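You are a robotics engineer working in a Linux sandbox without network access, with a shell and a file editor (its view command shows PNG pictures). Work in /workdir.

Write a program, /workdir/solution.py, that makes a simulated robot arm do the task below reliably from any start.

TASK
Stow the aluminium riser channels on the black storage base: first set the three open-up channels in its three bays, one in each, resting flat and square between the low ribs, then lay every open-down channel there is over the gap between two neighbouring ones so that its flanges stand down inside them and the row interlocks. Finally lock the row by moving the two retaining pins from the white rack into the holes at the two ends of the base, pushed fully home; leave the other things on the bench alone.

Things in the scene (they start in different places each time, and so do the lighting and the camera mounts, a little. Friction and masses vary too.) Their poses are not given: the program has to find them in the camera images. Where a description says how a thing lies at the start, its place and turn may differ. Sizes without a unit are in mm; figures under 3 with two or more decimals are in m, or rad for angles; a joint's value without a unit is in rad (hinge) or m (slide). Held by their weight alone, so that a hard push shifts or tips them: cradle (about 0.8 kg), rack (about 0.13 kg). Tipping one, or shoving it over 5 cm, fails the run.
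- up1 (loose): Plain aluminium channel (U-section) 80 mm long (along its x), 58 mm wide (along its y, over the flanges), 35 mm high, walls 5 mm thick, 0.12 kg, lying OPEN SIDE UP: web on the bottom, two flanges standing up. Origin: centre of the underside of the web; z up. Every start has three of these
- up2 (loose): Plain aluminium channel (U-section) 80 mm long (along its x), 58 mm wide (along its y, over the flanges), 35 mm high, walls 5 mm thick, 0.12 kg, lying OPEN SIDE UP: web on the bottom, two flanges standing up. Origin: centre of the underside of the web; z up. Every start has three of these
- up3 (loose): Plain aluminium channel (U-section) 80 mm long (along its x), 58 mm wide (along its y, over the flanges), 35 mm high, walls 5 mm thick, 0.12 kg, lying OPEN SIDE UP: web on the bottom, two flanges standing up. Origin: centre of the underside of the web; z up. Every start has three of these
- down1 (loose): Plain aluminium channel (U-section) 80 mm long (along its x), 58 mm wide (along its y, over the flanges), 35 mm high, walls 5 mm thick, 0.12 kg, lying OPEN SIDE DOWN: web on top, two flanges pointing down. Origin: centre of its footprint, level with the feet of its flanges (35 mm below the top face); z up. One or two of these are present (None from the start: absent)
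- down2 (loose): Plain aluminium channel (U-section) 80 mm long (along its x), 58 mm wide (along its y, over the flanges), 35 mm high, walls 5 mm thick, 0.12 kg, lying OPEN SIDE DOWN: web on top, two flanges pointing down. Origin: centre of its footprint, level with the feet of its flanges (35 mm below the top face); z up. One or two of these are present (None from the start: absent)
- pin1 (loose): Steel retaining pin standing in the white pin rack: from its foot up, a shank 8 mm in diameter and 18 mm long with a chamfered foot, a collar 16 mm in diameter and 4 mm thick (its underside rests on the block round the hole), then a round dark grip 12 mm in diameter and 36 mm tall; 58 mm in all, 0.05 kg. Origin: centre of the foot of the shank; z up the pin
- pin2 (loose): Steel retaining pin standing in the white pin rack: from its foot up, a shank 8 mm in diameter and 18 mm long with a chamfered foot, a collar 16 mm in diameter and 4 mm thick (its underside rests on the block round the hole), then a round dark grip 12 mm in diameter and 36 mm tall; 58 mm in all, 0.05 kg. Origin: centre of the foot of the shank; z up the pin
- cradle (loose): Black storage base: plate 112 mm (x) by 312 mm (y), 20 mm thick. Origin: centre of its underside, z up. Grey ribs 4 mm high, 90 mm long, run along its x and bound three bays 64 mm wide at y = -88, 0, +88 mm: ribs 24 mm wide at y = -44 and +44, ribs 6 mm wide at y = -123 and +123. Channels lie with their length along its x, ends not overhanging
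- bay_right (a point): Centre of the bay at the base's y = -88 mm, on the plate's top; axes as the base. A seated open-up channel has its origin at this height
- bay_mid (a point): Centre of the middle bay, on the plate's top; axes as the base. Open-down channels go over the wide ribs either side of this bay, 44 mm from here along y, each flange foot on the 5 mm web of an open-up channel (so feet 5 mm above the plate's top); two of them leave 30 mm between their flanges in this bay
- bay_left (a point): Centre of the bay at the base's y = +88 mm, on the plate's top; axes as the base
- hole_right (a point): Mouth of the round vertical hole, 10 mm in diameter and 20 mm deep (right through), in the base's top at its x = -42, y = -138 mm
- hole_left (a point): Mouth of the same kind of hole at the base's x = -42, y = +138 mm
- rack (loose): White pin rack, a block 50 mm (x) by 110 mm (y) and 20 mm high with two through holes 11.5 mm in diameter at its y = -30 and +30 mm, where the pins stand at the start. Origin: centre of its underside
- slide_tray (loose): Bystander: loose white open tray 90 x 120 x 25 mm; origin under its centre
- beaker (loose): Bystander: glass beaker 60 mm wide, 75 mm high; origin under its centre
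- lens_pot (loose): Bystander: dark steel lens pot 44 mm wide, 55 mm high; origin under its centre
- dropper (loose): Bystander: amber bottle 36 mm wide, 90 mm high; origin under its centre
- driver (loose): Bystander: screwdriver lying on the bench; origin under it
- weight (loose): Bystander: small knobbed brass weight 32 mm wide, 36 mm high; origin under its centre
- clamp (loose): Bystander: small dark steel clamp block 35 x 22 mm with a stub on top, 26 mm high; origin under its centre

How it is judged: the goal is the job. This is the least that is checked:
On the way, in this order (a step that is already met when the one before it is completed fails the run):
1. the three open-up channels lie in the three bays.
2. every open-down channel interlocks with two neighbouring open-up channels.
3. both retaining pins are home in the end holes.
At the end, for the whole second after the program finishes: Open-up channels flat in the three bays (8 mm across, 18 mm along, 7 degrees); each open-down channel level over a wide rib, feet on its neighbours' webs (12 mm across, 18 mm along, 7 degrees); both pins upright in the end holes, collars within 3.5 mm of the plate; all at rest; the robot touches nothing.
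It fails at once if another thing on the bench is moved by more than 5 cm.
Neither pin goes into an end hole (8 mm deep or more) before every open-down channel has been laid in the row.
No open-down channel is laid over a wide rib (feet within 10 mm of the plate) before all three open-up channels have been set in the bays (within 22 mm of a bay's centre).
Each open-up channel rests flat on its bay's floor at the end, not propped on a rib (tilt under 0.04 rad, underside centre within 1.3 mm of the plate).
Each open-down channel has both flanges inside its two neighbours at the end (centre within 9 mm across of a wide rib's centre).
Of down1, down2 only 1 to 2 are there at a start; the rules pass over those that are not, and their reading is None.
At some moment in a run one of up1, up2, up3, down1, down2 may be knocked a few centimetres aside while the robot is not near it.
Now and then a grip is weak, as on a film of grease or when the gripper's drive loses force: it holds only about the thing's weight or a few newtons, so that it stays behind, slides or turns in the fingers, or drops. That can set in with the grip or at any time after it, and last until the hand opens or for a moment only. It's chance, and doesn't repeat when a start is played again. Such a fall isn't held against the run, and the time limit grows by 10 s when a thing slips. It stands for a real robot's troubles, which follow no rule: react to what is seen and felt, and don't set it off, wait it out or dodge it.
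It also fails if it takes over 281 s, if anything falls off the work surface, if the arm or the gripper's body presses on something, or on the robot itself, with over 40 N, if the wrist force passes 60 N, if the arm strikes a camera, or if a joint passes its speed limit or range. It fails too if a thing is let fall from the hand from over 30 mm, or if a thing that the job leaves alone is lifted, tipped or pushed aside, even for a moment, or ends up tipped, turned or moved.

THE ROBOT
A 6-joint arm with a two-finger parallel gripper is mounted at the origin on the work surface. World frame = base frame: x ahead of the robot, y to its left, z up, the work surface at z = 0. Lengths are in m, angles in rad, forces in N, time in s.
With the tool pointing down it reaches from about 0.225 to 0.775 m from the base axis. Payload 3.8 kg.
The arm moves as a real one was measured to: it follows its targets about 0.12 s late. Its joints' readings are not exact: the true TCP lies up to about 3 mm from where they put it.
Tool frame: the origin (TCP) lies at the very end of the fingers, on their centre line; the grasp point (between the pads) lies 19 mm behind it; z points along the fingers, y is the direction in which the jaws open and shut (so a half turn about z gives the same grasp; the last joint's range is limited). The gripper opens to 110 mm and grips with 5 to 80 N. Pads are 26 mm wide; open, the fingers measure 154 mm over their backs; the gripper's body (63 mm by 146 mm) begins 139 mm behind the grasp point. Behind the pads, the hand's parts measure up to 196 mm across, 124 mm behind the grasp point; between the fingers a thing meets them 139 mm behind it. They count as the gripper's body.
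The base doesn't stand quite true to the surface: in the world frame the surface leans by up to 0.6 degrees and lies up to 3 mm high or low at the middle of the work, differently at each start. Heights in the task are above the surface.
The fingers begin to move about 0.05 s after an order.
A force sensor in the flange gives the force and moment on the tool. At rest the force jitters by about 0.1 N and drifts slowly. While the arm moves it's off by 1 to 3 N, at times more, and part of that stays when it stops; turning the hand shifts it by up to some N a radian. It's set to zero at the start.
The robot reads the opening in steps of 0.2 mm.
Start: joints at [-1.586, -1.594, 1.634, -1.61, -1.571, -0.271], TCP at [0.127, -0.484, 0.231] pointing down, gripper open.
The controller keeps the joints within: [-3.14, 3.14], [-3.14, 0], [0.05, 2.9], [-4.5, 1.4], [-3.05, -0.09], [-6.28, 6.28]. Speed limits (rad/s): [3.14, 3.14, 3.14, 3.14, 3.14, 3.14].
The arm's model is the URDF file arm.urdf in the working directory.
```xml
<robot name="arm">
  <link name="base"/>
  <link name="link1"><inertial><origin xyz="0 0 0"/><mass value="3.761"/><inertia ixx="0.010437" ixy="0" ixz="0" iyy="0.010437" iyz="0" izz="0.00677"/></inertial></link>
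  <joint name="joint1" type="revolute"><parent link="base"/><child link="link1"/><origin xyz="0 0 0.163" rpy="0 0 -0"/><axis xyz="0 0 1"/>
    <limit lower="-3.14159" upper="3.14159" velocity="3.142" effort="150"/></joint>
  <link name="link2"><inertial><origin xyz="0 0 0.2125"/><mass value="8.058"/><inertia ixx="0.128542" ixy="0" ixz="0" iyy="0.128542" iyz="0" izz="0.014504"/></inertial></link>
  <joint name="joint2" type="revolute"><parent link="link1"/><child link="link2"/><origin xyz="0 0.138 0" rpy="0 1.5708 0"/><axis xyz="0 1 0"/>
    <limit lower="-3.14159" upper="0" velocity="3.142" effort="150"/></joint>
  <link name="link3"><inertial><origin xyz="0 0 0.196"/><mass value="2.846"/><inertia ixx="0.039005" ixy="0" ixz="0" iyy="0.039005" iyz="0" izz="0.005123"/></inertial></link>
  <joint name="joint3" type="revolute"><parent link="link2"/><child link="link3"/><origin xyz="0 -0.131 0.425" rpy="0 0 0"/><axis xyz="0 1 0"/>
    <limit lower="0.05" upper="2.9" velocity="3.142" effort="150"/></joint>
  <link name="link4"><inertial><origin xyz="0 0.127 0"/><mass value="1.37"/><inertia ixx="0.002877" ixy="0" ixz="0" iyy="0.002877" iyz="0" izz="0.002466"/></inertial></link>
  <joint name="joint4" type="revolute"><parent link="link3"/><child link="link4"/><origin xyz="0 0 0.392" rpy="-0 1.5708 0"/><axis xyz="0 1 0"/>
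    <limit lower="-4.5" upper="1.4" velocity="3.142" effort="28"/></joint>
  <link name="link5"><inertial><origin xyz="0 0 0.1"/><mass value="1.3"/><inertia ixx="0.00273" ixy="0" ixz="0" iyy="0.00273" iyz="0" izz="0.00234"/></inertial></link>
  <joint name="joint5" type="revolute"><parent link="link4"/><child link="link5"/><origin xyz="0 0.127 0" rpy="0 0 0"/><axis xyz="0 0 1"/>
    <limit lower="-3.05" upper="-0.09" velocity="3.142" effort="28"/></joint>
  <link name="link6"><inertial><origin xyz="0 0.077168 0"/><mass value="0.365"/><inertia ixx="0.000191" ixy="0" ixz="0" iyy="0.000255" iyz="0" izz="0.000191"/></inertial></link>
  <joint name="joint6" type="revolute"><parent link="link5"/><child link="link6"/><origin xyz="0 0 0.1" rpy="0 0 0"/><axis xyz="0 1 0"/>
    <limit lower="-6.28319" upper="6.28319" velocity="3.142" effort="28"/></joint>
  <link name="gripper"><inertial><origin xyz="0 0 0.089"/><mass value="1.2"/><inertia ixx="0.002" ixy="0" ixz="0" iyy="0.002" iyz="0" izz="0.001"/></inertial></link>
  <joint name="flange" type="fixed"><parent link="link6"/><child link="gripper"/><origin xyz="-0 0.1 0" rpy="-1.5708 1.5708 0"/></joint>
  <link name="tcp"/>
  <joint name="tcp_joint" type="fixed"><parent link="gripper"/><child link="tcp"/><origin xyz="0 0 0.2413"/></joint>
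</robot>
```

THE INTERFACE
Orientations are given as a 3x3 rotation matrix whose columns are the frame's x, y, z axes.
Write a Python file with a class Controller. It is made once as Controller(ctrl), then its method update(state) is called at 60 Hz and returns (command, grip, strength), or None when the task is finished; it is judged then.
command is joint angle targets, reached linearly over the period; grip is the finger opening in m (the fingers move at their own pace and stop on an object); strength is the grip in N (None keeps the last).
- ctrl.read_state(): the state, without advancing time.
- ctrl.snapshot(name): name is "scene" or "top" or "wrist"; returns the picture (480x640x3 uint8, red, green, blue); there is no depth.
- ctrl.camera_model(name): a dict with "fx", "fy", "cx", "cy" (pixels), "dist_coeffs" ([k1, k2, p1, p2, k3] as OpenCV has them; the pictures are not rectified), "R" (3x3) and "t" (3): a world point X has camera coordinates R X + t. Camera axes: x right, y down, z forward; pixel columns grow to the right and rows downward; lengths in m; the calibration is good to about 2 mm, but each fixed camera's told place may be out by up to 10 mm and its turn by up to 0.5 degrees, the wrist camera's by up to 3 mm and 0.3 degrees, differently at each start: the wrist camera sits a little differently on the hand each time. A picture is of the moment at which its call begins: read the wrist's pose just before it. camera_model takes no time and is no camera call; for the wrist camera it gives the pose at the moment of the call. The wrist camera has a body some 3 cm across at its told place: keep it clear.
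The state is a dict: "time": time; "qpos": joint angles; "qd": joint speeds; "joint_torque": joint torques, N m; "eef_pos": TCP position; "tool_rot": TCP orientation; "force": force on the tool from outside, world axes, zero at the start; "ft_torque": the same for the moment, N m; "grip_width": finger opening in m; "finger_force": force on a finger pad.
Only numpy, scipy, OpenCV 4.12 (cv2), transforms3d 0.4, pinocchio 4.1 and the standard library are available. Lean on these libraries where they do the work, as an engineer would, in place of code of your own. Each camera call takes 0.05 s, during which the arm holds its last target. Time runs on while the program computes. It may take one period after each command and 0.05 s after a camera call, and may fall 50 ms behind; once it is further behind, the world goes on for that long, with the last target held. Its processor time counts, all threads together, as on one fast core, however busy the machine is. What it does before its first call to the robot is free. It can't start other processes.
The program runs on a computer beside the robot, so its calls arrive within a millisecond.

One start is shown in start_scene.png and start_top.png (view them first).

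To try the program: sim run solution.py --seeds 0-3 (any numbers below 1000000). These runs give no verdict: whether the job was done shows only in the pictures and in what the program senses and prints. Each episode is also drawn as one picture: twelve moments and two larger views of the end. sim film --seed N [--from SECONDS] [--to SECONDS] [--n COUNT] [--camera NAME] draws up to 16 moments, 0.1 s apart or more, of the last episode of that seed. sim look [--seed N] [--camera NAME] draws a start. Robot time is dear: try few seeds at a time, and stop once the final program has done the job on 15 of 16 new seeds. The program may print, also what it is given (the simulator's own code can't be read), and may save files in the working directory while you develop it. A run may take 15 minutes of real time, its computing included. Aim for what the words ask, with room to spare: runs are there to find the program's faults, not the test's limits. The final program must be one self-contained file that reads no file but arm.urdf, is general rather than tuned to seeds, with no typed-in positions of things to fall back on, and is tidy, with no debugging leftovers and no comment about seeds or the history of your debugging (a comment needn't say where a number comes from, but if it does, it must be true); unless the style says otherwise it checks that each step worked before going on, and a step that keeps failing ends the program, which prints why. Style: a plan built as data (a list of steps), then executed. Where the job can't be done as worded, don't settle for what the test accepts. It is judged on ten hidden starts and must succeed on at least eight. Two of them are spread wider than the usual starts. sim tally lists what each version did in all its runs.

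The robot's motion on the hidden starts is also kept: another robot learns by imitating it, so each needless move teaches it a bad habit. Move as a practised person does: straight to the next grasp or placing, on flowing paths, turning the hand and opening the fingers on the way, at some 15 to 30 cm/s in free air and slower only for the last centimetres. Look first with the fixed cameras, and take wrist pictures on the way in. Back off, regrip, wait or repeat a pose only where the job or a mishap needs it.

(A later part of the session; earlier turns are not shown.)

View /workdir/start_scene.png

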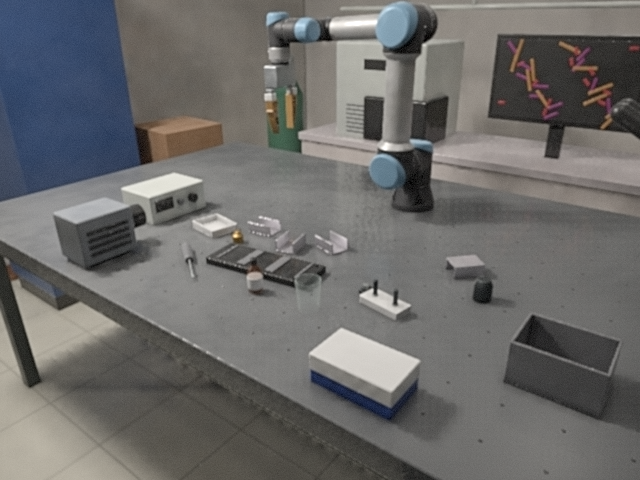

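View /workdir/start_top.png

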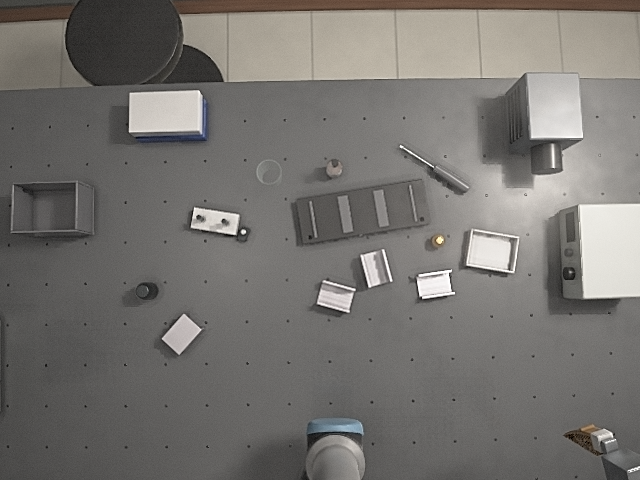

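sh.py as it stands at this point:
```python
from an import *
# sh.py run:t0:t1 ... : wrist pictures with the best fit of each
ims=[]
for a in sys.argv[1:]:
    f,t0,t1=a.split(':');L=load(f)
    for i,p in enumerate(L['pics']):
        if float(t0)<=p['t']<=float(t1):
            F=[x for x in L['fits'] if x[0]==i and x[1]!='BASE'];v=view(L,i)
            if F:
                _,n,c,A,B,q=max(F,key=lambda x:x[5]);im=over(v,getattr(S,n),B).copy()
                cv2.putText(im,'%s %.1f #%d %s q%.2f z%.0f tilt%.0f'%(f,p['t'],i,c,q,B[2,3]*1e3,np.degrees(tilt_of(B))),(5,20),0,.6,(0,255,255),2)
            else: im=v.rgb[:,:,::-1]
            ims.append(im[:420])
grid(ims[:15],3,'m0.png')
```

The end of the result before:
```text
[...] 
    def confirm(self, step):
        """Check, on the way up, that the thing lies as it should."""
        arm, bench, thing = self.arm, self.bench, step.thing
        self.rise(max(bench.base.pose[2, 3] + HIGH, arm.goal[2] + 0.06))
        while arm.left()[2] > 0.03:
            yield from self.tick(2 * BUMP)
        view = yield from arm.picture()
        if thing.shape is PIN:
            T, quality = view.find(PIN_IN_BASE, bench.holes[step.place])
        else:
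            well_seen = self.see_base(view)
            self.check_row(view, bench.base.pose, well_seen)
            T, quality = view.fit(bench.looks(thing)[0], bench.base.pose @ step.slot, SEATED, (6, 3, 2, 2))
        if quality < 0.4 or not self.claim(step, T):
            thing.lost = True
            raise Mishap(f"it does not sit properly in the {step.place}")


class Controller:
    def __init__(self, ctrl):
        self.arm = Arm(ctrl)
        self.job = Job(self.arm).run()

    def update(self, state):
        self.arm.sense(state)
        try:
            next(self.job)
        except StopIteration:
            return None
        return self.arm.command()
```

```bash
cd /workdir && for r in 6685.46 6685.59; do echo == $r; python an.py $r 28 999 | grep -v BASE\ see_base | grep -v check_row | grep -v discount | cut -c1-170 | head -90; done
```

```text
== 6685.46
28.1 pic28 OPEN_DOWN see_channel [ 443.2 -329.4    3.4] yaw 127.15 tilt [-0.  0.] d=[-2.5 -4.5  3.3] q=0.96
28.1 pic28 OPEN_DOWN see_channel.<genexpr> [ 443.2 -329.4    3.4] yaw 127.16 tilt [-0.  0.] d=[-0.1 -1.3  3.3] q=0.96
28.1 pic28 OPEN_DOWN see_channel.<genexpr> [ 428.2 -327.7    0.2] yaw -142.73 tilt [-0. -0.] d=[-0.3 -0.2  0. ] q=0.50
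28.1 pic28 OPEN_DOWN see_channel.<genexpr> [ 445.2 -314.8    0.1] yaw -143.06 tilt [0. 0.] d=[ 1.2  0.2 -0. ] q=0.45
28.5 pic29 OPEN_DOWN see_channel [ 441.6 -330.4    3.9] yaw 126.96 tilt [-0.  0.] d=[0.1 1.8 0.5] q=0.87
31.4 pic31 OPEN_DOWN see_load [681.9 -85.7  89.9] yaw 172.74 tilt [-6.9  0.8] d=[-4.5 -0.  -4.5] q=0.46
31.4 pic31 OPEN_DOWN see_load [673.5 -84.6  97.7] yaw 172.77 tilt [24.7 -3.2] d=[5.  0.  1.5] q=0.51
31.4 pic31 OPEN_DOWN see_load [673.1 -84.5  95.2] yaw 172.76 tilt [16.8 -2.2] d=[ 4.4  0.  -0.1] q=0.46
31.4 pic31 OPEN_DOWN see_load [678.8 -85.3  87.1] yaw 172.75 tilt [-1.7  0.2] d=[-1.4  0.  -7.3] q=0.89
31.4 pic31 OPEN_DOWN see_load [678.8 -85.3  92.4] yaw 172.74 tilt [-11.7   1.4] d=[-0.9  0.  -2.3] q=0.52
31.4 pic31 OPEN_DOWN see_load [680.  -85.4  94.5] yaw 172.73 tilt [-20.    2.5] d=[-2.4 -0.  -1. ] q=0.18
31.4 pic31 OPEN_DOWN see_load [673.7 -84.6  96. ] yaw 172.77 tilt [22.1 -2.9] d=[7.2 0.  7.4] q=0.45
31.4 pic31 OPEN_DOWN see_load [678.8 -85.3  87.1] yaw 172.75 tilt [-1.7  0.2] d=[-1.2  0.   1. ] q=0.89
31.4 pic31 OPEN_DOWN see_load [678.9 -85.3  87. ] yaw 172.75 tilt [-1.8  0.2] d=[-1.5 -0.   0.6] q=0.89
31.4 pic31 OPEN_DOWN see_load [672.9 -84.5  86.5] yaw 172.75 tilt [-1.7  0.2] d=[ 4.5 -0.   1. ] q=0.26
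31.4 pic31 OPEN_DOWN see_load [676.4 -85.   91.7] yaw 172.74 tilt [-12.4   1.5] d=[-1.1 -0.   5.3] q=0.21
31.4 pic31 OPEN_DOWN see_load [673.4 -84.6  83.2] yaw 172.77 tilt [22.6 -2.9] d=[5.6 0.  2.9] q=0.03
31.4 pic31 OPEN_DOWN see_load [678.8 -85.3  87. ] yaw 172.75 tilt [-1.7  0.2] d=[ 0.3 -0.   8.7] q=0.84
31.4 pic31 OPEN_DOWN see_load [678.9 -85.3  87. ] yaw 172.75 tilt [-2.   0.2] d=[-1.5 -0.   8.6] q=0.91
31.4 pic31 OPEN_DOWN see_load [671.6 -84.3  86.3] yaw 172.75 tilt [-1.4  0.1] d=[ 4.2 -0.   8.9] q=0.27
31.4 pic31 OPEN_DOWN see_load [671.3 -84.3  86.8] yaw 172.75 tilt [-4.   0.5] d=[ 2.4 -0.  10.1] q=0.22
31.6 pic32 OPEN_DOWN see_load [704.3 -57.7  77.1] yaw 177.79 tilt [-2.  0.] d=[-0.7  0.  -0.9] q=0.84
33.1 feel z-floor=3.2
33.6 pic34 INTERLOCKED confirm [705.  -55.   25.6] yaw -1.43 tilt [ 0.1 -0.1] d=[-0.1 -0.2 -1.1] q=0.97
33.6 STEP pin 2 -> left hole
35.2 pic35 RACK see_pin [638.9 264.1   3.3] yaw 3.90 tilt [-0.  0.] d=[ 0.8 -1.2  2.5] q=0.94
35.2 pic35 PIN_IN_RACK View.find [636.9 294.9   2.9] yaw 3.90 tilt [0. 0.] d=[0.6 0.2 0. ] q=0.49
35.4 pic36 RACK see_pin [639.2 265.3   3.6] yaw 4.22 tilt [-0.  0.] d=[ 0.3 -1.4  2.8] q=0.97
35.4 pic36 PIN_IN_RACK View.find [636.8 296.1   2.9] yaw 4.22 tilt [-0.  0.] d=[-0.1 -0.1  0. ] q=0.55
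37.3 STEP pin 2 -> left hole
37.6 pic38 PIN_IN_RACK View.find [636.3 296.4   2.9] yaw 4.22 tilt [-0.  0.] d=[0.4 0.2 0. ] q=0.76
37.6 STEP pin 2 -> left hole
38.2 pic39 RACK see_pin [639.1 264.7   4.9] yaw 4.35 tilt [-0. -0.] d=[-0.1 -1.1  4.6] q=0.97
38.2 pic39 PIN_IN_RACK View.find [637.  296.2   2.3] yaw 4.35 tilt [0. 0.] d=[ 0.2 -0.8  0. ] q=0.66
38.5 pic40 RACK see_pin [639.  265.8   3.7] yaw 4.34 tilt [-0.  0.] d=[0.1 0.2 3.4] q=0.97
38.5 pic40 PIN_IN_RACK View.find [637.  296.8   2.3] yaw 4.34 tilt [-0.  0.] d=[-0.2  0.   0. ] q=0.63
40.7 pic42 HOLE View.find [669.6 130.7  22.3] yaw -1.54 tilt [ 0.1 -0. ] d=[-0.2  0.6  0. ] q=0.52
41.1 pic43 HOLE View.find [669.3 130.   22.3] yaw -1.54 tilt [ 0.1 -0. ] d=[-0.3  0.3  0. ] q=0.57
42.7 feel z-floor=8.4
43.3 pic45 PIN_IN_BASE View.find [669.7 129.8   4.3] yaw -1.54 tilt [ 0.1 -0. ] d=[ 0.3 -0.2 -0. ] q=0.75
43.3 STEP pin 1 -> right hole
43.9 pic46 RACK see_pin [638.2 264.1   3. ] yaw 4.37 tilt [0. 0.] d=[ 1.2 -0.4  2.6] q=0.94
43.9 pic46 PIN_IN_RACK View.find [640.2 235.1   2.4] yaw 4.37 tilt [-0.  0.] d=[-0.2 -0.7  0. ] q=0.69
44.1 pic47 RACK see_pin [638.3 265.3   3.5] yaw 4.31 tilt [0. 0.] d=[0.2 0.1 3.2] q=0.93
44.1 pic47 PIN_IN_RACK View.find [640.3 236.2   2.3] yaw 4.31 tilt [-0.  0.] d=[0.4 0.1 0. ] q=0.56
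46.1 STEP pin 1 -> right hole
46.4 pic49 PIN_IN_RACK View.find [639.1 238.6   2.3] yaw 4.31 tilt [0. 0.] d=[-0.2  1.6  0. ] q=0.15
46.4 pic49 PIN_IN_RACK View.find [634.8 298.4   2.3] yaw 4.31 tilt [0. 0.] d=[0.  1.6 0. ] q=0.14
46.4 pic49 PIN_IN_BASE View.find [ 652.2 -154.9    4.6] yaw -1.72 tilt [-0.  -0.1] d=[-0.  0.  0.] q=0.00
46.4 pic49 PIN View.match.<genexpr> [659.4 122.   32. ] yaw -76.02 tilt [-11.2  56.1] d=[-0.1  2.3  1.2] q=0.62
46.4 pic49 PIN View.match.<genexpr> [644.8 206.5  10.1] yaw 100.01 tilt [  8.7 -56.5] d=[-0.   1.1 -0.9] q=0.55
46.4 pic49 PIN View.match.<genexpr> [714.3 155.2  10.1] yaw -180.00 tilt [57.2  0.5] d=[-0.  -2.2 -1.6] q=0.36
46.4 pic49 PIN View.match.<genexpr> [659.5 125.3   9.9] yaw -76.01 tilt [-11.7  56. ] d=[0.  2.4 0.5] q=0.48
46.4 pic49 PIN View.match.<genexpr> [706.1 152.9  32.1] yaw -179.99 tilt [57.1 -2.5] d=[ 0.  -0.5 -1.8] q=0.32
46.4 pic49 PIN View.match.<genexpr> [697.1 126.5  31.9] yaw 179.98 tilt [57.  -4.9] d=[-0.   1.1  1.2] q=0.12
46.4 STEP pin 1 -> right hole
47.3 pic50 PIN see_pin [660.  122.3  32. ] yaw -76.01 tilt [-12.5  55.8] d=[-0.  -0.7  0.1] q=0.24
47.5 pic51 PIN see_pin [660.1 121.1  32.1] yaw -76.02 tilt [-12.6  55.8] d=[-0.  -0.5 -1. ] q=0.23
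47.7 STEP pin 1 -> right hole
48.4 pic52 PIN_IN_RACK View.find [638.  240.2   2.3] yaw 4.31 tilt [0. 0.] d=[ 0.1  0.6 -0. ] q=0.27
48.4 pic52 PIN_IN_RACK View.find [628.9 289.4   2.3] yaw 4.31 tilt [0. 0.] d=[0. 0. 0.] q=0.00
48.4 pic52 PIN_IN_BASE View.find [ 658.5 -139.4    4.6] yaw -1.72 tilt [-0.  -0.1] d=[-0.3  1.6 -0. ] q=0.45
48.4 pic52 PIN View.match.<genexpr> [709.3 148.5   9.6] yaw 179.99 tilt [57.1 -2.9] d=[ 0.   2.5 -0.1] q=0.60
48.4 pic52 PIN View.match.<genexpr> [649.3 146.   31.6] yaw 92.02 tilt [ -1.5 -57.2] d=[-0.   2.   0.1] q=0.36
48.4 pic52 PIN View.match.<genexpr> [650.8 124.9  31.6] yaw 84.01 tilt [ -4.5 -57. ] d=[ 0.  -2.6 -0.6] q=0.24
48.4 pic52 PIN View.match.<genexpr> [548.9 220.8   9.6] yaw 163.93 tilt [ 55.7 -12.9] d=[ 0.  -1.4 -0.1] q=0.31
48.4 pic52 PIN View.match.<genexpr> [639.8 150.6   9.5] yaw 171.98 tilt [57.1 -3.1] d=[ 0.  -3.4  0.9] q=0.51
48.4 pic52 PIN View.match.<genexpr> [700.2 158.2  31.6] yaw -180.00 tilt [57.1 -3. ] d=[ 0.   4.2 -1.2] q=0.53
49.6 pic53 PIN_IN_RACK View.find [638.5 238.2   2.3] yaw 4.31 tilt [0. 0.] d=[-0.3  1.7  0. ] q=0.14
49.6 pic53 PIN_IN_RACK View.find [634.3 298.1   2.3] yaw 4.31 tilt [0. 0.] d=[-0.   1.2  0. ] q=0.13
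49.6 pic53 PIN_IN_BASE View.find [ 652.2 -154.9    4.6] yaw -1.72 tilt [-0.  -0.1] d=[-0.  0.  0.] q=0.00
49.6 pic53 PIN View.match.<genexpr> [660.9 121.5  32.9] yaw -76.05 tilt [-11.9  55.9] d=[0. 2. 2.] q=0.57
49.6 pic53 PIN View.match.<genexpr> [658.2 127.8  10.8] yaw -76.04 tilt [-11.8  56. ] d=[0.1 2.6 2.5] q=0.69
49.6 pic53 PIN View.match.<genexpr> [646.1 199.5  33. ] yaw 100.00 tilt [  9.7 -56.4] d=[0.  0.6 0.7] q=0.38
49.6 pic53 PIN View.match.<genexpr> [643.7 205.8  11. ] yaw 100.01 tilt [  9.3 -56.5] d=[-0.   0.3  0.3] q=0.56
49.6 pic53 PIN View.match.<genexpr> [651.  149.6  11. ] yaw -92.03 tilt [-0.6 57.2] d=[ 0.1 -1.7 -0.4] q=0.40
49.6 pic53 PIN View.match.<genexpr> [651.7 141.9  32.9] yaw -92.01 tilt [ 1.  57.2] d=[ 0.1 -0.3 -0.1] q=0.31
49.6 STEP pin 1 -> right hole
50.4 pic54 PIN see_pin [657.4 125.2  10.9] yaw -76.04 tilt [-11.6  56. ] d=[ 0.   1.4 -2.4] q=0.45
50.8 pic55 PIN see_pin [656.3 127.4  10.7] yaw -76.03 tilt [-11.   56.1] d=[ 0.1  2.  -0.1] q=0.39
51.0 STEP pin 1 -> right hole
51.7 pic56 PIN_IN_RACK View.find [637.7 241.1   2.3] yaw 4.31 tilt [-0.  0.] d=[ 0.4  1.  -0. ] q=0.29
51.7 pic56 PIN_IN_RACK View.find [628.9 289.4   2.3] yaw 4.31 tilt [0. 0.] d=[0. 0. 0.] q=0.00
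51.7 pic56 PIN_IN_BASE View.find [ 658.4 -139.5    4.6] yaw -1.72 tilt [-0.  -0.1] d=[-0.3  1.4 -0. ] q=0.50
51.7 pic56 PIN View.match.<genexpr> [708.2 148.8   9.3] yaw 171.97 tilt [57.1 -3.6] d=[-0.  -3.3 -1.6] q=0.59
51.7 pic56 PIN View.match.<genexpr> [700.5 158.6  31.2] yaw 171.99 tilt [57.1 -3.4] d=[ 0.  -3.5 -1.2] q=0.54
51.7 pic56 PIN View.match.<genexpr> [548.6 220.3   9.2] yaw 164.00 tilt [ 55.7 -12.8] d=[-0.  -1.4  0.7] q=0.39
51.7 pic56 PIN View.match.<genexpr> [650.2 116.    9.2] yaw 92.01 tilt [ -1.7 -57.2] d=[-0.   1.9 -0.1] q=0.41
51.7 pic56 PIN View.match.<genexpr> [648.5 124.6  31.1] yaw 92.01 tilt [ -1.4 -57.2] d=[0.  2.2 1.3] q=0.39
51.7 pic56 PIN View.match.<genexpr> [652.9 134.7   9.2] yaw 83.99 tilt [ -4.1 -57.1] d=[ 0.  -1.5 -0.7] q=0.35
== 6685.59
29.4 STEP pin 2 -> left hole
29.6 pic31 PIN_IN_RACK View.find [542.9 365.5   4.9] yaw -15.36 tilt [-0. -0.] d=[-0.3  1.6  0. ] q=0.14
29.6 pic31 PIN_IN_BASE View.find [616.7 -87.8   0.2] yaw -1.27 tilt [-0.2 -0.5] d=[ 0.  0. -0.] q=0.00
29.6 pic31 PIN_IN_BASE View.find [635.7 198.9   3. ] yaw -1.30 tilt [-0.5 -0.6] d=[ 0.6  0.1 -0. ] q=0.40
29.6 pic31 PIN View.match.<genexpr> [618.9 225.6  33.4] yaw -60.00 tilt [-28.6  49.5] d=[-0.  -0.   2.1] q=0.59
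29.6 pic31 PIN View.match.<genexpr> [618.1 232.3  11.2] yaw -60.00 tilt [-28.2  49.8] d=[0.1 0.3 3.1] q=0.65
29.6 pic31 PIN View.match.<genexpr> [555.6 306.6  33.4] yaw -108.00 tilt [19.5 53.8] d=[0.  0.5 0.7] q=0.24
29.6 pic31 PIN View.match.<genexpr> [577.4 293.1  33.5] yaw 124.00 tilt [ 31.9 -47.5] d=[-0.   0.4 -1.3] q=0.46
29.6 pic31 PIN View.match.<genexpr> [553.6 319.3  11.4] yaw -108.01 tilt [19.6 53.7] d=[0.  0.7 1.3] q=0.24
29.6 pic31 PIN View.match.<genexpr> [549.8 290.4  33.5] yaw -107.95 tilt [21.9 52.8] d=[-0.   2.1 -0. ] q=0.26
29.6 STEP pin 2 -> left hole
30.6 pic32 PIN see_pin [616.2 231.3  11.2] yaw -60.00 tilt [-27.6  50.1] d=[0.1 2.2 0.1] q=0.44
30.9 pic33 PIN see_pin [615.7 230.4  11.2] yaw -59.97 tilt [-26.5  50.7] d=[ 0.1  3.  -0.5] q=0.39
31.1 STEP pin 2 -> left hole
31.8 pic34 PIN_IN_RACK View.find [542.5 365.4   4.9] yaw -15.36 tilt [-0. -0.] d=[ 0.2  0.  -0. ] q=0.14
31.8 pic34 PIN_IN_BASE View.find [625.6 -75.4   0.2] yaw -1.27 tilt [-0.2 -0.5] d=[ 0.9  0.4 -0. ] q=0.43
31.8 pic34 PIN_IN_BASE View.find [632.1 197.2   3. ] yaw -1.30 tilt [-0.5 -0.6] d=[ 0.  -0.5  0. ] q=0.27
31.8 pic34 PIN View.match.<genexpr> [580.7 301.3  10.3] yaw 116.00 tilt [ 24.3 -51.8] d=[0.  0.1 1.1] q=0.51
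31.8 pic34 PIN View.match.<genexpr> [673.5 225.8  32.4] yaw 4.01 tilt [-57.2  -0.2] d=[-0.   2.6 -1.2] q=0.44
31.8 pic34 PIN View.match.<genexpr> [575.7 310.7  32.4] yaw 116.00 tilt [ 25.8 -51.1] d=[-0.  -0.2 -0.5] q=0.39
31.8 pic34 PIN View.match.<genexpr> [673.6 214.4  10.3] yaw 172.01 tilt [57.1 -3.5] d=[-0.  -4.   0.1] q=0.48
31.8 pic34 PIN View.match.<genexpr> [542.3 338.1  10.2] yaw 68.00 tilt [-22.7 -52.5] d=[-0.  1.  2.] q=0.47
31.8 pic34 PIN View.match.<genexpr> [642.8 226.3  32.3] yaw 179.99 tilt [57.1 -2.7] d=[0.  2.  0.7] q=0.45
32.9 pic35 PIN_IN_RACK View.find [540.9 364.3   4.9] yaw -15.36 tilt [-0. -0.] d=[-1.4 -0.   0. ] q=0.15
32.9 pic35 PIN_IN_BASE View.find [616.7 -87.8   0.2] yaw -1.27 tilt [-0.2 -0.5] d=[ 0.  0. -0.] q=0.00
32.9 pic35 PIN_IN_BASE View.find [633.1 197.7   4.3] yaw -1.23 tilt [-0.4 -0.4] d=[-0.7 -0.3 -0. ] q=0.28
32.9 pic35 PIN View.match.<genexpr> [620.5 226.3  33.8] yaw -59.99 tilt [-26.5  50.7] d=[0.  1.4 0.9] q=0.60
32.9 pic35 PIN View.match.<genexpr> [558.9 271.9  33.9] yaw -44.01 tilt [-40.6  40.3] d=[-0.   1.2  0.6] q=0.45
32.9 pic35 PIN View.match.<genexpr> [550.2 280.4  11.9] yaw -44.00 tilt [-41.1  39.8] d=[-0.  -0.1 -0. ] q=0.41
32.9 pic35 PIN View.match.<genexpr> [564.8 304.6  33.9] yaw -107.99 tilt [13.2 55.7] d=[ 0.  -1.1 -1.4] q=0.40
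32.9 pic35 PIN View.match.<genexpr> [617.9 231.9  11.8] yaw -60.00 tilt [-27.9  49.9] d=[ 0.1  0.4 -0.2] q=0.76
32.9 pic35 PIN View.match.<genexpr> [562.8 315.   11.9] yaw -107.99 tilt [15.7 55. ] d=[ 0.  -3.  -0.4] q=0.36
32.9 STEP pin 2 -> left hole
33.8 pic36 PIN see_pin [618.2 229.3  12. ] yaw -60.03 tilt [-28.2  49.8] d=[-0.   1.  -2.5] q=0.60
34.1 pic37 PIN see_pin [616.5 231.2  11.8] yaw -60.00 tilt [-27.7  50.1] d=[0.  1.5 0. ] q=0.40
34.4 STEP pin 2 -> left hole
35.1 pic38 PIN_IN_RACK View.find [542.6 365.4   4.9] yaw -15.36 tilt [-0. -0.] d=[-0.1 -0.1 -0. ] q=0.16
35.1 pic38 PIN_IN_BASE View.find [625.5 -75.6   0.2] yaw -1.27 tilt [-0.2 -0.5] d=[-0.1 -0.3  0. ] q=0.45
35.1 pic38 PIN_IN_BASE View.find [631.4 197.8   4.3] yaw -1.23 tilt [-0.4 -0.4] d=[ 0.1 -0.7  0. ] q=0.22
35.1 pic38 PIN View.match.<genexpr> [576.9 299.3  10. ] yaw 124.02 tilt [ 28.7 -49.5] d=[0.1 3.3 0.6] q=0.47
35.1 pic38 PIN View.match.<genexpr> [667.3 225.7  32.2] yaw 4.01 tilt [-57.2  -0.3] d=[-0.   2.2  0.7] q=0.35
35.1 pic38 PIN View.match.<genexpr> [541.5 338.4  10.1] yaw 68.00 tilt [-22.  -52.8] d=[-0.   0.2  1.5] q=0.46
35.1 pic38 PIN View.match.<genexpr> [657.  226.2  32.1] yaw -180.00 tilt [57.1 -3.3] d=[0.  2.3 1.1] q=0.51
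35.1 pic38 PIN View.match.<genexpr> [572.3 308.5  32.2] yaw 123.97 tilt [ 29.9 -48.8] d=[-0.1  2.3  0.9] q=0.33
35.1 pic38 PIN View.match.<genexpr> [673.5 214.7  10.2] yaw 171.97 tilt [57.1 -3.9] d=[-0.  -3.3  0. ] q=0.49
36.2 pic39 PIN_IN_RACK View.find [542.2 365.    4.9] yaw -15.36 tilt [-0. -0.] d=[-0.4  1.   0. ] q=0.12
36.2 pic39 PIN_IN_BASE View.find [616.7 -87.8   0.2] yaw -1.27 tilt [-0.2 -0.5] d=[ 0.  0. -0.] q=0.00
36.2 pic39 PIN_IN_BASE View.find [633.  197.7   4.1] yaw -1.24 tilt [-0.3 -0.4] d=[-0.3 -0.3 -0. ] q=0.24
36.2 pic39 PIN View.match.<genexpr> [560.4 272.5  33.7] yaw -44.00 tilt [-41.8  39.1] d=[-0.  -0.8  0. ] q=0.41
36.2 pic39 PIN View.match.<genexpr> [620.1 226.1  33.6] yaw -60.01 tilt [-26.  51.] d=[0.  1.5 1.1] q=0.57
36.2 pic39 PIN View.match.<genexpr> [548.5 278.   11.7] yaw -44.02 tilt [-39.   41.9] d=[ 0.   2.3 -0.4] q=0.42
36.2 pic39 PIN View.match.<genexpr> [618.3 232.2  11.6] yaw -60.00 tilt [-28.8  49.4] d=[ 0.1 -0.5  0. ] q=0.72
36.2 pic39 PIN View.match.<genexpr> [565.3 304.7  33.7] yaw -107.99 tilt [12.6 55.8] d=[ 0.  -1.7 -0.7] q=0.39
36.2 pic39 PIN View.match.<genexpr> [562.3 315.   11.7] yaw -108.03 tilt [11.3 56.1] d=[-0.  -2.6 -0.1] q=0.37
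36.2 STEP pin 2 -> left hole
37.1 pic40 PIN see_pin [618.3 229.4  11.7] yaw -59.99 tilt [-28.3  49.7] d=[ 0.1  1.5 -2.5] q=0.60
37.4 pic41 PIN see_pin [616.2 230.8  11.6] yaw -59.98 tilt [-28.6  49.5] d=[ 0.1  2.6 -0.2] q=0.44
39.0 feel z-floor=9.2
44.0 feel z-floor=13.4
44.6 pic46 PIN_IN_BASE View.find [628.2 196.1   4.1] yaw -1.24 tilt [-0.3 -0.4] d=[0.4 0.2 0. ] q=0.31
44.8 STEP open-down channel 1 -> right gap
46.0 pic47 INTERLOCKED spot_channel.<genexpr> [620.8  13.9  25.9] yaw -1.01 tilt [-0.3 -0.2] d=[-0.7  0.7  0. ] q=0.03
46.0 pic47 INTERLOCKED spot_channel.<genexpr> [626.4  13.9  26. ] yaw -2.13 tilt [-0.3 -0.2] d=[-1.1  0.8  0.1] q=0.03
46.0 pic47 INTERLOCKED spot_channel.<genexpr> [632.   13.5  26. ] yaw -2.38 tilt [-0.3 -0.3] d=[-1.6  0.5  0.1] q=0.03
46.0 pic47 INTERLOCKED spot_channel.<genexpr> [639.7  13.   26. ] yaw -2.08 tilt [-0.2 -0.4] d=[ 0.1  0.3 -0. ] q=0.03
46.0 pic47 INTERLOCKED spot_channel.<genexpr> [646.   12.7  26. ] yaw -2.44 tilt [-0.2 -0.4] d=[ 0.5  0.1 -0. ] q=0.02
46.0 pic47 INTERLOCKED spot_channel.<genexpr> [653.8  12.6  26. ] yaw -2.47 tilt [-0.2 -0.4] d=[ 2.3  0.2 -0. ] q=0.12
46.0 pic47 INTERLOCKED spot_channel.<genexpr> [657.   12.3  26. ] yaw -1.60 tilt [-0.3 -0.5] d=[-0.5 -0.  -0.1] q=0.28
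46.0 pic47 INTERLOCKED spot_channel.<genexpr> [664.9  11.9  25.6] yaw -7.24 tilt [-0.2 -0.5] d=[ 1.4 -0.2 -0.4] q=0.96
46.0 pic47 INTERLOCKED spot_channel.<genexpr> [665.   11.9  25.6] yaw -7.21 tilt [-0.4 -0.6] d=[-4.5 -0.2 -0.5] q=0.96
46.0 pic47 INTERLOCKED spot_channel.<genexpr> [672.4  11.7  26. ] yaw -2.35 tilt [-0.3 -0.7] d=[-3.1 -0.2 -0. ] q=0.20
46.0 pic47 INTERLOCKED spot_channel.<genexpr> [681.7  10.5  26.4] yaw -4.65 tilt [-0.3 -1.1] d=[ 0.2 -1.2  0.2] q=0.03
46.0 pic47 INTERLOCKED spot_channel.<genexpr> [687.6  11.1  26.2] yaw -1.88 tilt [-0.3 -0.7] d=[ 0.1 -0.4  0.1] q=0.03
46.0 pic47 INTERLOCKED spot_channel.<genexpr> [692.3  10.9  26.2] yaw -2.08 tilt [-0.3 -0.7] d=[-1.2 -0.4  0.1] q=0.04
46.0 pic47 INTERLOCKED spot_channel.<genexpr> [700.8  11.   26.3] yaw -1.11 tilt [-0.2 -0.6] d=[ 1.3 -0.2  0.1] q=0.03
46.0 pic47 INTERLOCKED spot_channel.<genexpr> [706.4  10.6  26.3] yaw -1.05 tilt [-0.3 -0.7] d=[ 0.9 -0.5  0.1] q=0.03
46.0 pic47 INTERLOCKED spot_channel.<genexpr> [712.5  10.2  26.3] yaw -0.83 tilt [-0.2 -0.8] d=[ 1.1 -0.7  0. ] q=0.03
46.0 pic47 INTERLOCKED spot_channel.<genexpr> [716.8   9.7  26.2] yaw -0.89 tilt [-0.3 -0.9] d=[-0.7 -1.  -0. ] q=0.03
46.0 pic47 INTERLOCKED spot_channel.<genexpr> [622.8 100.8  26.2] yaw -2.93 tilt [-0.3 -0.6] d=[-1.  -0.5 -0.4] q=0.13
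46.0 pic47 INTERLOCKED spot_channel.<genexpr> [630.7 100.   26.4] yaw -1.53 tilt [-0.2 -0.9] d=[ 0.9 -1.  -0.3] q=0.03
46.0 pic47 INTERLOCKED spot_channel.<genexpr> [636.2  99.9  26.4] yaw -1.57 tilt [-0.2 -0.8] d=[ 0.4 -1.  -0.4] q=0.05
46.0 pic47 INTERLOCKED spot_channel.<genexpr> [641.1  99.7  26.3] yaw -1.49 tilt [-0.2 -0.8] d=[-0.7 -1.  -0.4] q=0.04
46.0 pic47 INTERLOCKED spot_channel.<genexpr> [649.1  99.5  26.4] yaw -1.45 tilt [-0.2 -0.9] d=[ 1.3 -1.  -0.4] q=0.09
46.0 pic47 INTERLOCKED spot_channel.<genexpr> [656.   99.3  26.4] yaw -1.22 tilt [-0.2 -0.8] d=[ 2.2 -1.1 -0.4] q=0.07
46.0 pic47 INTERLOCKED spot_channel.<genexpr> [658.9  99.3  26.5] yaw -1.44 tilt [-0.3 -0.9] d=[-0.9 -1.  -0.3] q=0.50
46.0 pic47 INTERLOCKED spot_channel.<genexpr> [667.5  99.   26.3] yaw -1.43 tilt [-0.2 -0.9] d=[ 1.7 -1.  -0.6] q=0.33
46.0 pic47 INTERLOCKED spot_channel.<genexpr> [672.   99.   26.1] yaw -1.30 tilt [-0.2 -0.8] d=[ 0.2 -1.  -0.7] q=0.26
46.0 pic47 INTERLOCKED spot_channel.<genexpr> [674.7  98.9  26.4] yaw -1.23 tilt [-0.3 -0.8] d=[-3.  -1.  -0.5] q=0.30
46.0 pic47 INTERLOCKED spot_channel.<genexpr> [685.1  98.6  26.6] yaw -1.34 tilt [-0.3 -0.8] d=[ 1.3 -1.  -0.3] q=0.03
46.0 pic47 INTERLOCKED spot_channel.<genexpr> [689.7  98.5  26.6] yaw -1.36 tilt [-0.3 -0.8] d=[-0.1 -0.9 -0.4] q=0.08
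```

```bash
cd /workdir && python sh.py 6685.46:46:48 6685.59:29.5:31 6685.59:44:45 6685.73:30:34; cp m0.png m2.png; for r in 6685.73 6685.99; do echo == $r; python an.py $r 25 999 | grep -E "STEP|feel|see_pin" | cut -c1-150 | head -60; done
```

View /workdir/m2.png

```text
== 6685.73
25.7 pic28 RACK see_pin [551.9 262.8   4.4] yaw 156.07 tilt [-0. -0.] d=[-0.7 -0.6  5. ] q=0.71
25.9 pic29 RACK see_pin [551.5 262.1   0.9] yaw 156.61 tilt [-0. -0.] d=[-0.1 -0.4  1.5] q=0.95
27.3 feel z-floor=-0.3
28.7 STEP pin 1 -> left hole
29.7 STEP pin 1 -> left hole
30.6 pic33 PIN see_pin [612.2 209.7   7.3] yaw 84.01 tilt [ -9.8 -56.4] d=[-0.   1.8  1.1] q=0.25
30.9 pic34 PIN see_pin [608.8 211.9   7.5] yaw 84.00 tilt [ -7.2 -56.7] d=[-0.  -1.8 -0.7] q=0.27
31.1 STEP pin 1 -> left hole
31.9 STEP pin 1 -> left hole
32.6 pic36 RACK see_pin [551.3 260.7  11. ] yaw 156.47 tilt [-0. -0.] d=[-0.2  0.9 11.8] q=0.90
32.9 pic37 RACK see_pin [551.6 261.7   0. ] yaw 156.61 tilt [-0. -0.] d=[-1.  -0.1  0.8] q=0.96
36.5 feel z-floor=10.7
37.0 STEP pin 2 -> right hole
37.7 pic43 RACK see_pin [549.  262.5   5.5] yaw 156.68 tilt [-0. -0.] d=[ 1.  -0.7  6.3] q=0.80
37.9 pic44 RACK see_pin [550.4 261.8   0. ] yaw 156.80 tilt [-0. -0.] d=[ 0.3 -0.2  0.8] q=0.87
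38.8 STEP open-down channel 1 -> clear
45.2 feel z-floor=6.6
45.4 STEP open-up channel 3 -> right bay
47.0 STEP open-up channel 3 -> right bay
51.8 feel z-floor=5.8
52.3 STEP open-down channel 1 -> right gap
56.8 feel z-floor=7.1
57.3 STEP pin 2 -> right hole
58.7 pic65 RACK see_pin [550.7 262.4   2.7] yaw 157.57 tilt [-0. -0.] d=[-0.8  1.   2.9] q=0.70
58.9 pic66 RACK see_pin [550.  259.4   7.2] yaw 156.21 tilt [-0. -0.] d=[-0.2  2.3  7.3] q=0.76
61.7 STEP pin 2 -> right hole
63.3 STEP pin 2 -> right hole
64.8 STEP pin 2 -> right hole
67.1 STEP pin 2 -> right hole
68.9 pic74 PIN see_pin [583.9  27.5  27.9] yaw 84.01 tilt [ -8.6 -56.6] d=[-0.  5.  1.] q=0.33
69.2 pic75 PIN see_pin [583.   27.5  27.9] yaw 84.00 tilt [ -8.3 -56.6] d=[-0.   4.1  1.1] q=0.37
69.4 STEP pin 2 -> right hole
70.1 STEP pin 2 -> right hole
70.8 pic77 PIN see_pin [603.  -58.9   6.8] yaw 83.90 tilt [ -0.6 -57.2] d=[-0.1 -1.7  2.1] q=0.45
71.1 pic78 PIN see_pin [603.7 -57.7   6.5] yaw 84.05 tilt [ -2.9 -57.1] d=[ 0.3 -1.   0.9] q=0.56
72.8 feel z-floor=7.8
77.3 feel z-floor=11.1
78.1 STEP pin 2 -> right hole
78.4 STEP pin 2 -> right hole
79.9 pic85 PIN see_pin [581.1 -19.3  27.4] yaw 179.84 tilt [57.  -5.2] d=[0.  0.9 2.9] q=0.13
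80.2 STEP pin 2 -> right hole
== 6685.99
25.0 feel z-floor=-0.3
25.6 STEP pin 1 -> left hole
27.1 pic28 RACK see_pin [539.  378.7   8.4] yaw 18.90 tilt [-0. -0.] d=[ 0.7 -4.4  6.9] q=0.88
27.3 pic29 RACK see_pin [539.  381.5   3.7] yaw 18.70 tilt [-0. -0.] d=[ 0.7 -0.5  2.2] q=0.96
29.5 STEP pin 1 -> left hole
29.8 STEP pin 1 -> left hole
30.9 pic32 PIN see_pin [655.3 211.9  10.5] yaw -59.99 tilt [-35.6  44.8] d=[ 0.  -0.9 -2.5] q=0.33
31.2 pic33 PIN see_pin [653.  214.4  10.3] yaw -59.98 tilt [-35.5  44.9] d=[ 0.  -0.5  0.9] q=0.31
31.4 STEP pin 1 -> left hole
33.2 STEP open-down channel 1 -> right gap
34.5 STEP pin 1 -> left hole
35.5 pic37 PIN see_pin [652.4 212.3  10.5] yaw -52.00 tilt [-34.1  46. ] d=[-0.  0.  0.] q=0.00
35.9 pic38 PIN see_pin [653.1 214.2  10.4] yaw -52.01 tilt [-35.5  44.9] d=[ 0.  -1.7  1.2] q=0.30
36.1 STEP pin 1 -> left hole
36.8 STEP pin 1 -> left hole
38.8 pic40 PIN see_pin [650.7 218.3  10.5] yaw 172.00 tilt [56.7 -7.4] d=[-0.  0.  0.] q=0.00
39.1 pic41 PIN see_pin [650.7 218.3  10.5] yaw 172.00 tilt [56.7 -7.4] d=[-0.  0.  0.] q=0.00
39.3 STEP pin 1 -> left hole
40.3 STEP pin 1 -> left hole
```

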